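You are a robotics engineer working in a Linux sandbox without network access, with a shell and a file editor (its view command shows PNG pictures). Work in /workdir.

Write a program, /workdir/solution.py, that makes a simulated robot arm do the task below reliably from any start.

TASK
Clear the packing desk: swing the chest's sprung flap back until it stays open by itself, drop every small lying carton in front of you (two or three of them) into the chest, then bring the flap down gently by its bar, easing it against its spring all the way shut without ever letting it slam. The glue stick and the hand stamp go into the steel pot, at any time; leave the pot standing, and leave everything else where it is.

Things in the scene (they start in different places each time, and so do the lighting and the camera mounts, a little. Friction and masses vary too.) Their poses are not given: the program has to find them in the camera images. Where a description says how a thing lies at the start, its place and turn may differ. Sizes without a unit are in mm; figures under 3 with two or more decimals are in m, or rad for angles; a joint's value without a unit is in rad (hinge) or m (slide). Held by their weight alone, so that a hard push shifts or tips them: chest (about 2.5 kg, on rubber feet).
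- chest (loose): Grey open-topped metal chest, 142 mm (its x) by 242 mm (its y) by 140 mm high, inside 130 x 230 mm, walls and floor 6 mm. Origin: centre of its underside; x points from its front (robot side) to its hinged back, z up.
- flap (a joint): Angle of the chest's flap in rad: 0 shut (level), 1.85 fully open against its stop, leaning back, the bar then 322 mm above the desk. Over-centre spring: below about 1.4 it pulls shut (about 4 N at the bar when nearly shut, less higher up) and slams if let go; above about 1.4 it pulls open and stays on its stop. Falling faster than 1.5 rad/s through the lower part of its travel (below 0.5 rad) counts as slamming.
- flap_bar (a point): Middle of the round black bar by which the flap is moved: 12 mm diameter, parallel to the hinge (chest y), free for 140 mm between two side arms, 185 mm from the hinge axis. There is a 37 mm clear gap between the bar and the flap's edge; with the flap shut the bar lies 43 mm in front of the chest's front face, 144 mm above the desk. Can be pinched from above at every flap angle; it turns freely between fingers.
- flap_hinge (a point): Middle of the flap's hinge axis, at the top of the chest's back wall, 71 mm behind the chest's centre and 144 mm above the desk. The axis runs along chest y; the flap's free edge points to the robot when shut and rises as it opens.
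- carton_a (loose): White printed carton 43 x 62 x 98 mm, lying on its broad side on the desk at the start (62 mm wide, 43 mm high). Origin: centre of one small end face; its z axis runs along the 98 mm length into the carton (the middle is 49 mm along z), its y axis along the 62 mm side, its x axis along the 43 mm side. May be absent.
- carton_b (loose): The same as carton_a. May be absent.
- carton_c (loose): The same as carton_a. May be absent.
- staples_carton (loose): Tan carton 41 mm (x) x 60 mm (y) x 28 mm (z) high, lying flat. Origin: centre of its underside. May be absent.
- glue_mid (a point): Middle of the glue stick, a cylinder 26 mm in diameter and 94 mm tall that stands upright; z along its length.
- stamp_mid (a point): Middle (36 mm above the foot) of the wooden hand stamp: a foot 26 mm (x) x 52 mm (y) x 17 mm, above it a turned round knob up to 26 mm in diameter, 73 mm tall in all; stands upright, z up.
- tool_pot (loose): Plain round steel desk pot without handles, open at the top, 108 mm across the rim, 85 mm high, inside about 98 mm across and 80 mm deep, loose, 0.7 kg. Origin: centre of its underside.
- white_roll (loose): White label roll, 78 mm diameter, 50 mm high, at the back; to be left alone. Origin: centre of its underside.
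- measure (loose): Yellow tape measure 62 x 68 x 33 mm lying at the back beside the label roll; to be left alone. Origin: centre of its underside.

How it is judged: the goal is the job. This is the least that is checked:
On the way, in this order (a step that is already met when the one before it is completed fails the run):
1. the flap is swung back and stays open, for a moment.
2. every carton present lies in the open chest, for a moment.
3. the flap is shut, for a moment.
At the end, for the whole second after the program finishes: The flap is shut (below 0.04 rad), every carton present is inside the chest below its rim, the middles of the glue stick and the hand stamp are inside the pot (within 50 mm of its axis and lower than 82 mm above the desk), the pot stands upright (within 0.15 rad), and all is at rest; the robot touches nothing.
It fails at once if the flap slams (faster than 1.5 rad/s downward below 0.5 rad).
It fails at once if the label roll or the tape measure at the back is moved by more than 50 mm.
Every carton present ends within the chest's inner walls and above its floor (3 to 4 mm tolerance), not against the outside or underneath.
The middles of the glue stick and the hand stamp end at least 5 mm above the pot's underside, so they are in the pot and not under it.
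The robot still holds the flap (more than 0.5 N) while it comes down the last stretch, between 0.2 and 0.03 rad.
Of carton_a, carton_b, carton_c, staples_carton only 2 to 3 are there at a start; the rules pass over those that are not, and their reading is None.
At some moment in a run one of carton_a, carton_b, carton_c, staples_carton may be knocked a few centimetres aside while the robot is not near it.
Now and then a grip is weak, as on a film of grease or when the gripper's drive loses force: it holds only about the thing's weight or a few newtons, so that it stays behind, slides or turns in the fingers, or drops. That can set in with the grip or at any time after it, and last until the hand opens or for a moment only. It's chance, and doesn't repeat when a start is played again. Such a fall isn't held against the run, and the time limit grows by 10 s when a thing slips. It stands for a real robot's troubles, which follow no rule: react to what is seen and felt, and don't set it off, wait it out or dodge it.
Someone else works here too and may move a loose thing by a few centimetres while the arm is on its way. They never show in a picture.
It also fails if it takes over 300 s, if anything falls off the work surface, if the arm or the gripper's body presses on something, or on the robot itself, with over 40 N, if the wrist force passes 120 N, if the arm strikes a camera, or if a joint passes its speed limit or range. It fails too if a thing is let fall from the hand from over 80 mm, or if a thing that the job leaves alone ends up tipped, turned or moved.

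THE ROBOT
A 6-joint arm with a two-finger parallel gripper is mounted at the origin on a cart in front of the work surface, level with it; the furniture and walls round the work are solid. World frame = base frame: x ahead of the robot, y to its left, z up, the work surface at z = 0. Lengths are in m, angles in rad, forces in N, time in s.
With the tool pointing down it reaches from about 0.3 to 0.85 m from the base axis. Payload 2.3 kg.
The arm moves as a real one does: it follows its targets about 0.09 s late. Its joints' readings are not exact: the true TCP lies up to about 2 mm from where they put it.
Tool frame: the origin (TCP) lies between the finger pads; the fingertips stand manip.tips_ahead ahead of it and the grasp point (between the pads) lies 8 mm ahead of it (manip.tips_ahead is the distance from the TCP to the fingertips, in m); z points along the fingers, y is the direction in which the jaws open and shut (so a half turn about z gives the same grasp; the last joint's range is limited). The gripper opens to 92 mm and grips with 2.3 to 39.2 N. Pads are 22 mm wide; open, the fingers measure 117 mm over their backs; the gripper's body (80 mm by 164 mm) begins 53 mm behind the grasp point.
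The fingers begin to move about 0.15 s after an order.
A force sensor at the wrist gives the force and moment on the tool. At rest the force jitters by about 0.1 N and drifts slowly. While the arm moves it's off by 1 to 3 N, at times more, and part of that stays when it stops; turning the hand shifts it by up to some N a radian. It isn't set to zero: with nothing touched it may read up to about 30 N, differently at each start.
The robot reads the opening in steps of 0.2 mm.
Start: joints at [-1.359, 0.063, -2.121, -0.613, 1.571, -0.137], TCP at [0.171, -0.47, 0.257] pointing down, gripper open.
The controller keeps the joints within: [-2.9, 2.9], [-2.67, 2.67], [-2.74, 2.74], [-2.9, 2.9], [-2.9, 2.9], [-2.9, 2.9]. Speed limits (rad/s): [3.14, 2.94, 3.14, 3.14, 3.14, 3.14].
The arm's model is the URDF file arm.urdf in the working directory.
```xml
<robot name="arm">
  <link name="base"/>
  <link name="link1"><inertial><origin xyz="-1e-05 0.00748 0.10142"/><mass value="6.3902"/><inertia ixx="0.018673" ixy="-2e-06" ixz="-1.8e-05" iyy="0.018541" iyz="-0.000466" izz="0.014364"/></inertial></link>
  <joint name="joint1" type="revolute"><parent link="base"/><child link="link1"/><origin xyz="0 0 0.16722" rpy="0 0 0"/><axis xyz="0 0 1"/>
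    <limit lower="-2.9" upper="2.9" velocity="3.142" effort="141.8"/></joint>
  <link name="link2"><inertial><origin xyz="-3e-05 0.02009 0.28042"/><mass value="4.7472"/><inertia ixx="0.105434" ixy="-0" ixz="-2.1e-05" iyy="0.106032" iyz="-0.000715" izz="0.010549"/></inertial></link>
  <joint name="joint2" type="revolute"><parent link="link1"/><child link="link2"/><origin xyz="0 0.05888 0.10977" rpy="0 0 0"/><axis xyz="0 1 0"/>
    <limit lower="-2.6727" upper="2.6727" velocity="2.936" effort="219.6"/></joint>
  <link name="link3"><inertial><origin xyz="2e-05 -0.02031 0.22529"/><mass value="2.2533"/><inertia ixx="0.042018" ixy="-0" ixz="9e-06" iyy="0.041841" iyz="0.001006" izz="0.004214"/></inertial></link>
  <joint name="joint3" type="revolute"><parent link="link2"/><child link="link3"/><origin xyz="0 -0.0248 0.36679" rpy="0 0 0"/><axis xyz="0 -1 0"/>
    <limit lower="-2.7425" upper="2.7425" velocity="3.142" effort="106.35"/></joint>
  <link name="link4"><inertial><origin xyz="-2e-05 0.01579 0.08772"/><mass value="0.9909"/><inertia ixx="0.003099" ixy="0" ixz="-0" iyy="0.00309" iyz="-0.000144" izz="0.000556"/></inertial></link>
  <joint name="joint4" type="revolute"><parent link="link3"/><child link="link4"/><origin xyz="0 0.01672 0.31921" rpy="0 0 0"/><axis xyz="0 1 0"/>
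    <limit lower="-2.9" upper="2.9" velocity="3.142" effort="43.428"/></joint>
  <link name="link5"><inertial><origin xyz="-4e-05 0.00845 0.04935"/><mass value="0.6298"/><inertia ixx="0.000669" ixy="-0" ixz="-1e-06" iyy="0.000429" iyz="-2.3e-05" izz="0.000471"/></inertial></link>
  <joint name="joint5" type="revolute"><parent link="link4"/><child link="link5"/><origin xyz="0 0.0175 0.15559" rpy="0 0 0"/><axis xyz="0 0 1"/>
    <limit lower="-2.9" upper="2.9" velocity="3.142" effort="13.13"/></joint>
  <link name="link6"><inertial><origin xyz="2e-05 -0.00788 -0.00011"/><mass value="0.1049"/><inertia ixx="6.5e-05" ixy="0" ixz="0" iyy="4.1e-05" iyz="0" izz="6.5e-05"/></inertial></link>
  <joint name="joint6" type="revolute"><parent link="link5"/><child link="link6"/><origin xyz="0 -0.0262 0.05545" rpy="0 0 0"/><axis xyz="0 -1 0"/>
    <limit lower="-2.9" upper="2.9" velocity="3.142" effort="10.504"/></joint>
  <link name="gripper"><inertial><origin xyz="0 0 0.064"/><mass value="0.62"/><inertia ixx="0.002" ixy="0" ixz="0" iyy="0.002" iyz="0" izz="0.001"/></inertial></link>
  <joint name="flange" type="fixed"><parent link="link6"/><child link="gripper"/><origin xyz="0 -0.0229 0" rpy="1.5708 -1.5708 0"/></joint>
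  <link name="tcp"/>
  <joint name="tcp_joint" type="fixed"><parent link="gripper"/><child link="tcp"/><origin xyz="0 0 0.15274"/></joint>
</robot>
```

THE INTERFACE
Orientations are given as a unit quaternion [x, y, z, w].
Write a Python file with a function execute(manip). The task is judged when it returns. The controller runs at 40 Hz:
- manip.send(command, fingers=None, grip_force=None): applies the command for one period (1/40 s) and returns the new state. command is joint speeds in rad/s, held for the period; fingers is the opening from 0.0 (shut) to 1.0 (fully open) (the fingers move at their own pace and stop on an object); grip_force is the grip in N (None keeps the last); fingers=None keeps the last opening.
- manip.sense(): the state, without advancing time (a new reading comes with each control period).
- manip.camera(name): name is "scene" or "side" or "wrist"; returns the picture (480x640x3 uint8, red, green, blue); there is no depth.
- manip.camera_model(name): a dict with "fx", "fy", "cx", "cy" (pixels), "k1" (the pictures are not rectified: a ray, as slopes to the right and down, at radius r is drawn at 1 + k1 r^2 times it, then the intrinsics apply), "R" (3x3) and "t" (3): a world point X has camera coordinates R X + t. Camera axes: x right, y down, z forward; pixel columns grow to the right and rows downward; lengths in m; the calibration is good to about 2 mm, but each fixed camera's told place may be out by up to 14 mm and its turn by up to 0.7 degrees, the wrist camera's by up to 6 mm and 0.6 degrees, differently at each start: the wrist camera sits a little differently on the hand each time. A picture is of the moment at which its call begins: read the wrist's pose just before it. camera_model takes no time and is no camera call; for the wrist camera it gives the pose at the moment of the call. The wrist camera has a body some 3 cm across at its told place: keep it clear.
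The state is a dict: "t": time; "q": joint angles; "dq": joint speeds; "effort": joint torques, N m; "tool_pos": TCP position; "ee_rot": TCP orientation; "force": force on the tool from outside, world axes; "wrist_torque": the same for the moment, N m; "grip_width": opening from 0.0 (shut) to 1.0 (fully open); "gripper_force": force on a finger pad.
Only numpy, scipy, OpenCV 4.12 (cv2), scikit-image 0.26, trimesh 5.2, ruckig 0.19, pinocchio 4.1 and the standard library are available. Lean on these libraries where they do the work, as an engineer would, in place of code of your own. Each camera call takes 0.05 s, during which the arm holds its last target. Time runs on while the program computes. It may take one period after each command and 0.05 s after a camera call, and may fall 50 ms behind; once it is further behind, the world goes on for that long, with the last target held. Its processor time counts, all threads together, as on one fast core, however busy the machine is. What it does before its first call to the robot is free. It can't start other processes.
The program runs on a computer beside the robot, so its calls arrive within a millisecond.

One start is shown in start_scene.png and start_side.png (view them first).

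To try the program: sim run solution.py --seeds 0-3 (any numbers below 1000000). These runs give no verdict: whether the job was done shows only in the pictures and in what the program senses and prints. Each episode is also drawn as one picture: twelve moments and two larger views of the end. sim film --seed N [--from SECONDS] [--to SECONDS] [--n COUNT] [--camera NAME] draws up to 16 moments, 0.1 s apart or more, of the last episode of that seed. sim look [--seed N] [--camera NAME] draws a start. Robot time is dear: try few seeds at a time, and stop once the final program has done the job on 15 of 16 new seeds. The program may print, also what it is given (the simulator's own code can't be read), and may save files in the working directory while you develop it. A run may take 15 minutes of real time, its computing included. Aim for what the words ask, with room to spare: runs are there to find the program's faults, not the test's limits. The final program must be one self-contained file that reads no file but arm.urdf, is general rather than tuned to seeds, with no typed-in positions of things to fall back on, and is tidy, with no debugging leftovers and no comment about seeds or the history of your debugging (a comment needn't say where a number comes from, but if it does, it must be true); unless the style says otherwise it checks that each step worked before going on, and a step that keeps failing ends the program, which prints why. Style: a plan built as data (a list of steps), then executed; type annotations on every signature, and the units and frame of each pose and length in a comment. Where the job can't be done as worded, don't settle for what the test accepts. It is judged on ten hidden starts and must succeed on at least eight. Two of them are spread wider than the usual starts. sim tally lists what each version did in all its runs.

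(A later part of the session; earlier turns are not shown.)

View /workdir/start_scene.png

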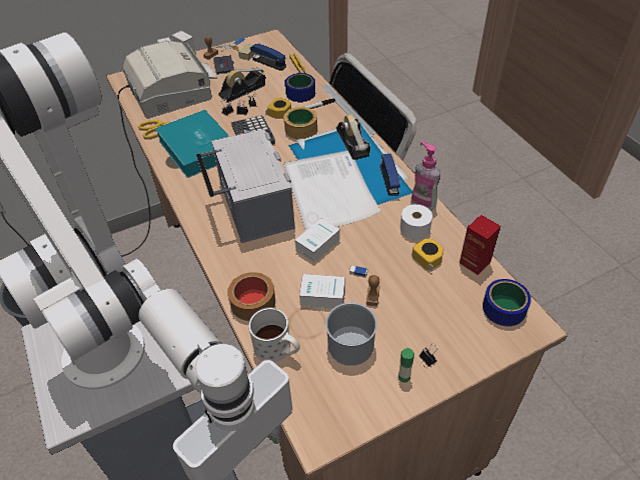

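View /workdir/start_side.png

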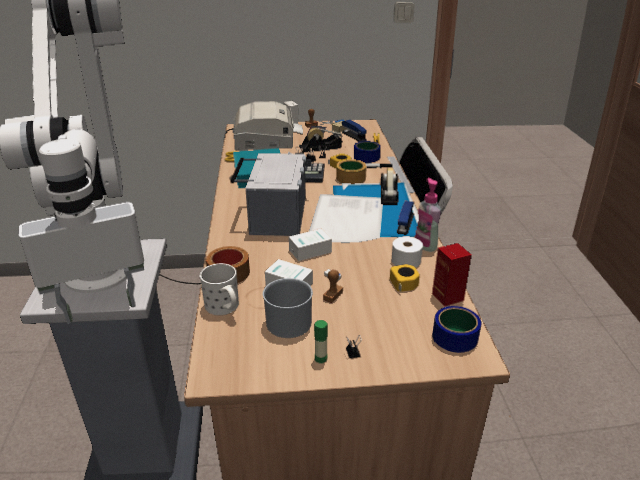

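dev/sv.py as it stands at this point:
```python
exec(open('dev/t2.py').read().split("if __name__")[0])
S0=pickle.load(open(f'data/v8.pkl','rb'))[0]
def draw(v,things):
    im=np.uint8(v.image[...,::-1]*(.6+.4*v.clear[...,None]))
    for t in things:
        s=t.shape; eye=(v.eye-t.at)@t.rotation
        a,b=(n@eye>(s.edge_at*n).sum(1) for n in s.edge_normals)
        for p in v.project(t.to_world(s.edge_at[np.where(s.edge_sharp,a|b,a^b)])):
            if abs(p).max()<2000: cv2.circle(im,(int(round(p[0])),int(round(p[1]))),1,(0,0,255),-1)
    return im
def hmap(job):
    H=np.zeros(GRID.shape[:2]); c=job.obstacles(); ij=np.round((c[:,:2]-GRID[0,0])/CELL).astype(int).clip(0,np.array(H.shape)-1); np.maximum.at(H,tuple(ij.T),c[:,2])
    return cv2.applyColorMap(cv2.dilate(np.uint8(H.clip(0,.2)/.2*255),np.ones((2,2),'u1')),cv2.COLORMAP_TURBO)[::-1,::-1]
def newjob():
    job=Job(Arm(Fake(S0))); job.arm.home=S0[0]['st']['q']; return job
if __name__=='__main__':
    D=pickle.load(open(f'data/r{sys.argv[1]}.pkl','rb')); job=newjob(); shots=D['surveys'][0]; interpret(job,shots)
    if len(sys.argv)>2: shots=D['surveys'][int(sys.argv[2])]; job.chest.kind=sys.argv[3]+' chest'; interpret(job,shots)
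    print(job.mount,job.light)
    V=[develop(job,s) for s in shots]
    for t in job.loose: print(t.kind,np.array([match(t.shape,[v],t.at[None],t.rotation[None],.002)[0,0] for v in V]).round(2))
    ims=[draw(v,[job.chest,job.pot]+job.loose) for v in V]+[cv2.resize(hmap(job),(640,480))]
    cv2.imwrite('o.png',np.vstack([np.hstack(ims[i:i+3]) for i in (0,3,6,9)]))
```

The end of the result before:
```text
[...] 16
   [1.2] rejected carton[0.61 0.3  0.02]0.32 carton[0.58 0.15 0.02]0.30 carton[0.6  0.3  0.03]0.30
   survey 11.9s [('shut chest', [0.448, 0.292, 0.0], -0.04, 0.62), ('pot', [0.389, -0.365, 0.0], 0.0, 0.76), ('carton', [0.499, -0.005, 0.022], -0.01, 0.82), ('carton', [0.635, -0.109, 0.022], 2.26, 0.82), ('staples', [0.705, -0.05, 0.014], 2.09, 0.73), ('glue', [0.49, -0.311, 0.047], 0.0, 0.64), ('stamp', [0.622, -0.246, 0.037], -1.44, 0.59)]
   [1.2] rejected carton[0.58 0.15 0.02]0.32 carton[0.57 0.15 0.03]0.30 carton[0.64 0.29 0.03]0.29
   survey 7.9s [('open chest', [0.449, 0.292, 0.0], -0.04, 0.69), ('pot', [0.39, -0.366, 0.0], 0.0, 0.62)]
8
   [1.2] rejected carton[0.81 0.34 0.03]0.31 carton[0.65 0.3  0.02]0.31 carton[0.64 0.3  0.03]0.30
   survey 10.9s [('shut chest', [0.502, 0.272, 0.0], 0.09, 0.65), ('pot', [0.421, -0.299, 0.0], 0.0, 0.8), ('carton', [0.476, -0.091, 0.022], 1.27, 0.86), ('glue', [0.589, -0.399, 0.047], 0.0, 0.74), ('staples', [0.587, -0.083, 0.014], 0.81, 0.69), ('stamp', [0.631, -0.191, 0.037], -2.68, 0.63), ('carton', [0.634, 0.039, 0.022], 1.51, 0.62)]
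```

```bash
cd /workdir; cat > dev/t7.py <<'E'
exec(open('dev/sv.py').read().split("if __name__=='__main__':\n    D=")[0])
D=pickle.load(open(f'data/r18.pkl','rb')); job=newjob(); interpret(job,D['surveys'][0]); V=[develop(job,s) for s in D['surveys'][0]]
for v in V: v.hide(job.chest.hull,2)
for at in ([.575,-.141,.0215],[.545,-.183,.0215]):
    t=refine(Thing('carton',np.array(at),turn('z',2.66)),V); print(t.at,t.score,best_seen(t,V).score,np.array([match(t.shape,[v],t.at[None],t.rotation[None],.002)[0,0] for v in V]).round(2))
for f in locate('carton',V,np.eye(3),job.desk&(GRID[...,1]<.36)&~cells_within(job.chest.footprint),8): print(f.at,f.yaw,f.score)
cv2.imwrite('o.png',np.hstack([colour_map(V,'white',.038,s) for s in (.35,.2)]).astype('u1')*255)
E
OMP_NUM_THREADS=1 python3 dev/t7.py
```

View /workdir/o.png

```text
   [1.2] rejected carton[0.61 0.3  0.02]0.34 carton[0.61 0.3  0.03]0.30 carton[0.58 0.15 0.02]0.28
   survey 12.4s [('shut chest', [0.466, 0.244, 0.0], -0.12, 0.62), ('pot', [0.375, -0.305, 0.0], 0.0, 0.78), ('glue', [0.501, -0.351, 0.047], 0.0, 0.72), ('staples', [0.434, -0.102, 0.014], 0.39, 0.61), ('stamp', [0.696, -0.164, 0.037], 1.49, 0.59)]
[ 0.5757 -0.1403  0.0215] 0.2722538113594055 0.7113597750663757 [0.77 0.88 0.87 0.84 0.   0.   0.04 0.   0.   0.   0.  ]
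[ 0.5458 -0.1838  0.0215] 0.21351832151412964 0.633074140548706 [0.   0.   0.   0.   0.79 0.87 0.7  0.   0.   0.01 0.61]
[0.6162 0.3087 0.0215] 1.3436275920833998 0.3459715247154236
[0.5795 0.1505 0.0215] 1.3436275920833998 0.2738182842731476
[0.6883 0.2923 0.0215] 1.3415867757568691 0.2714696526527405
[0.6575 0.299  0.0215] 1.3436275920833998 0.2596944272518158
[0.6087 0.2749 0.0215] 1.3484737961297948 0.24744799733161926
[ 0.3777 -0.3032  0.0215] 2.2454155105564606 0.245484858751297
[0.7295 0.2825 0.0215] 1.4048520818793182 0.22879387438297272
[0.5923 0.1272 0.0215] 2.9321531433504733 0.2247142493724823
```

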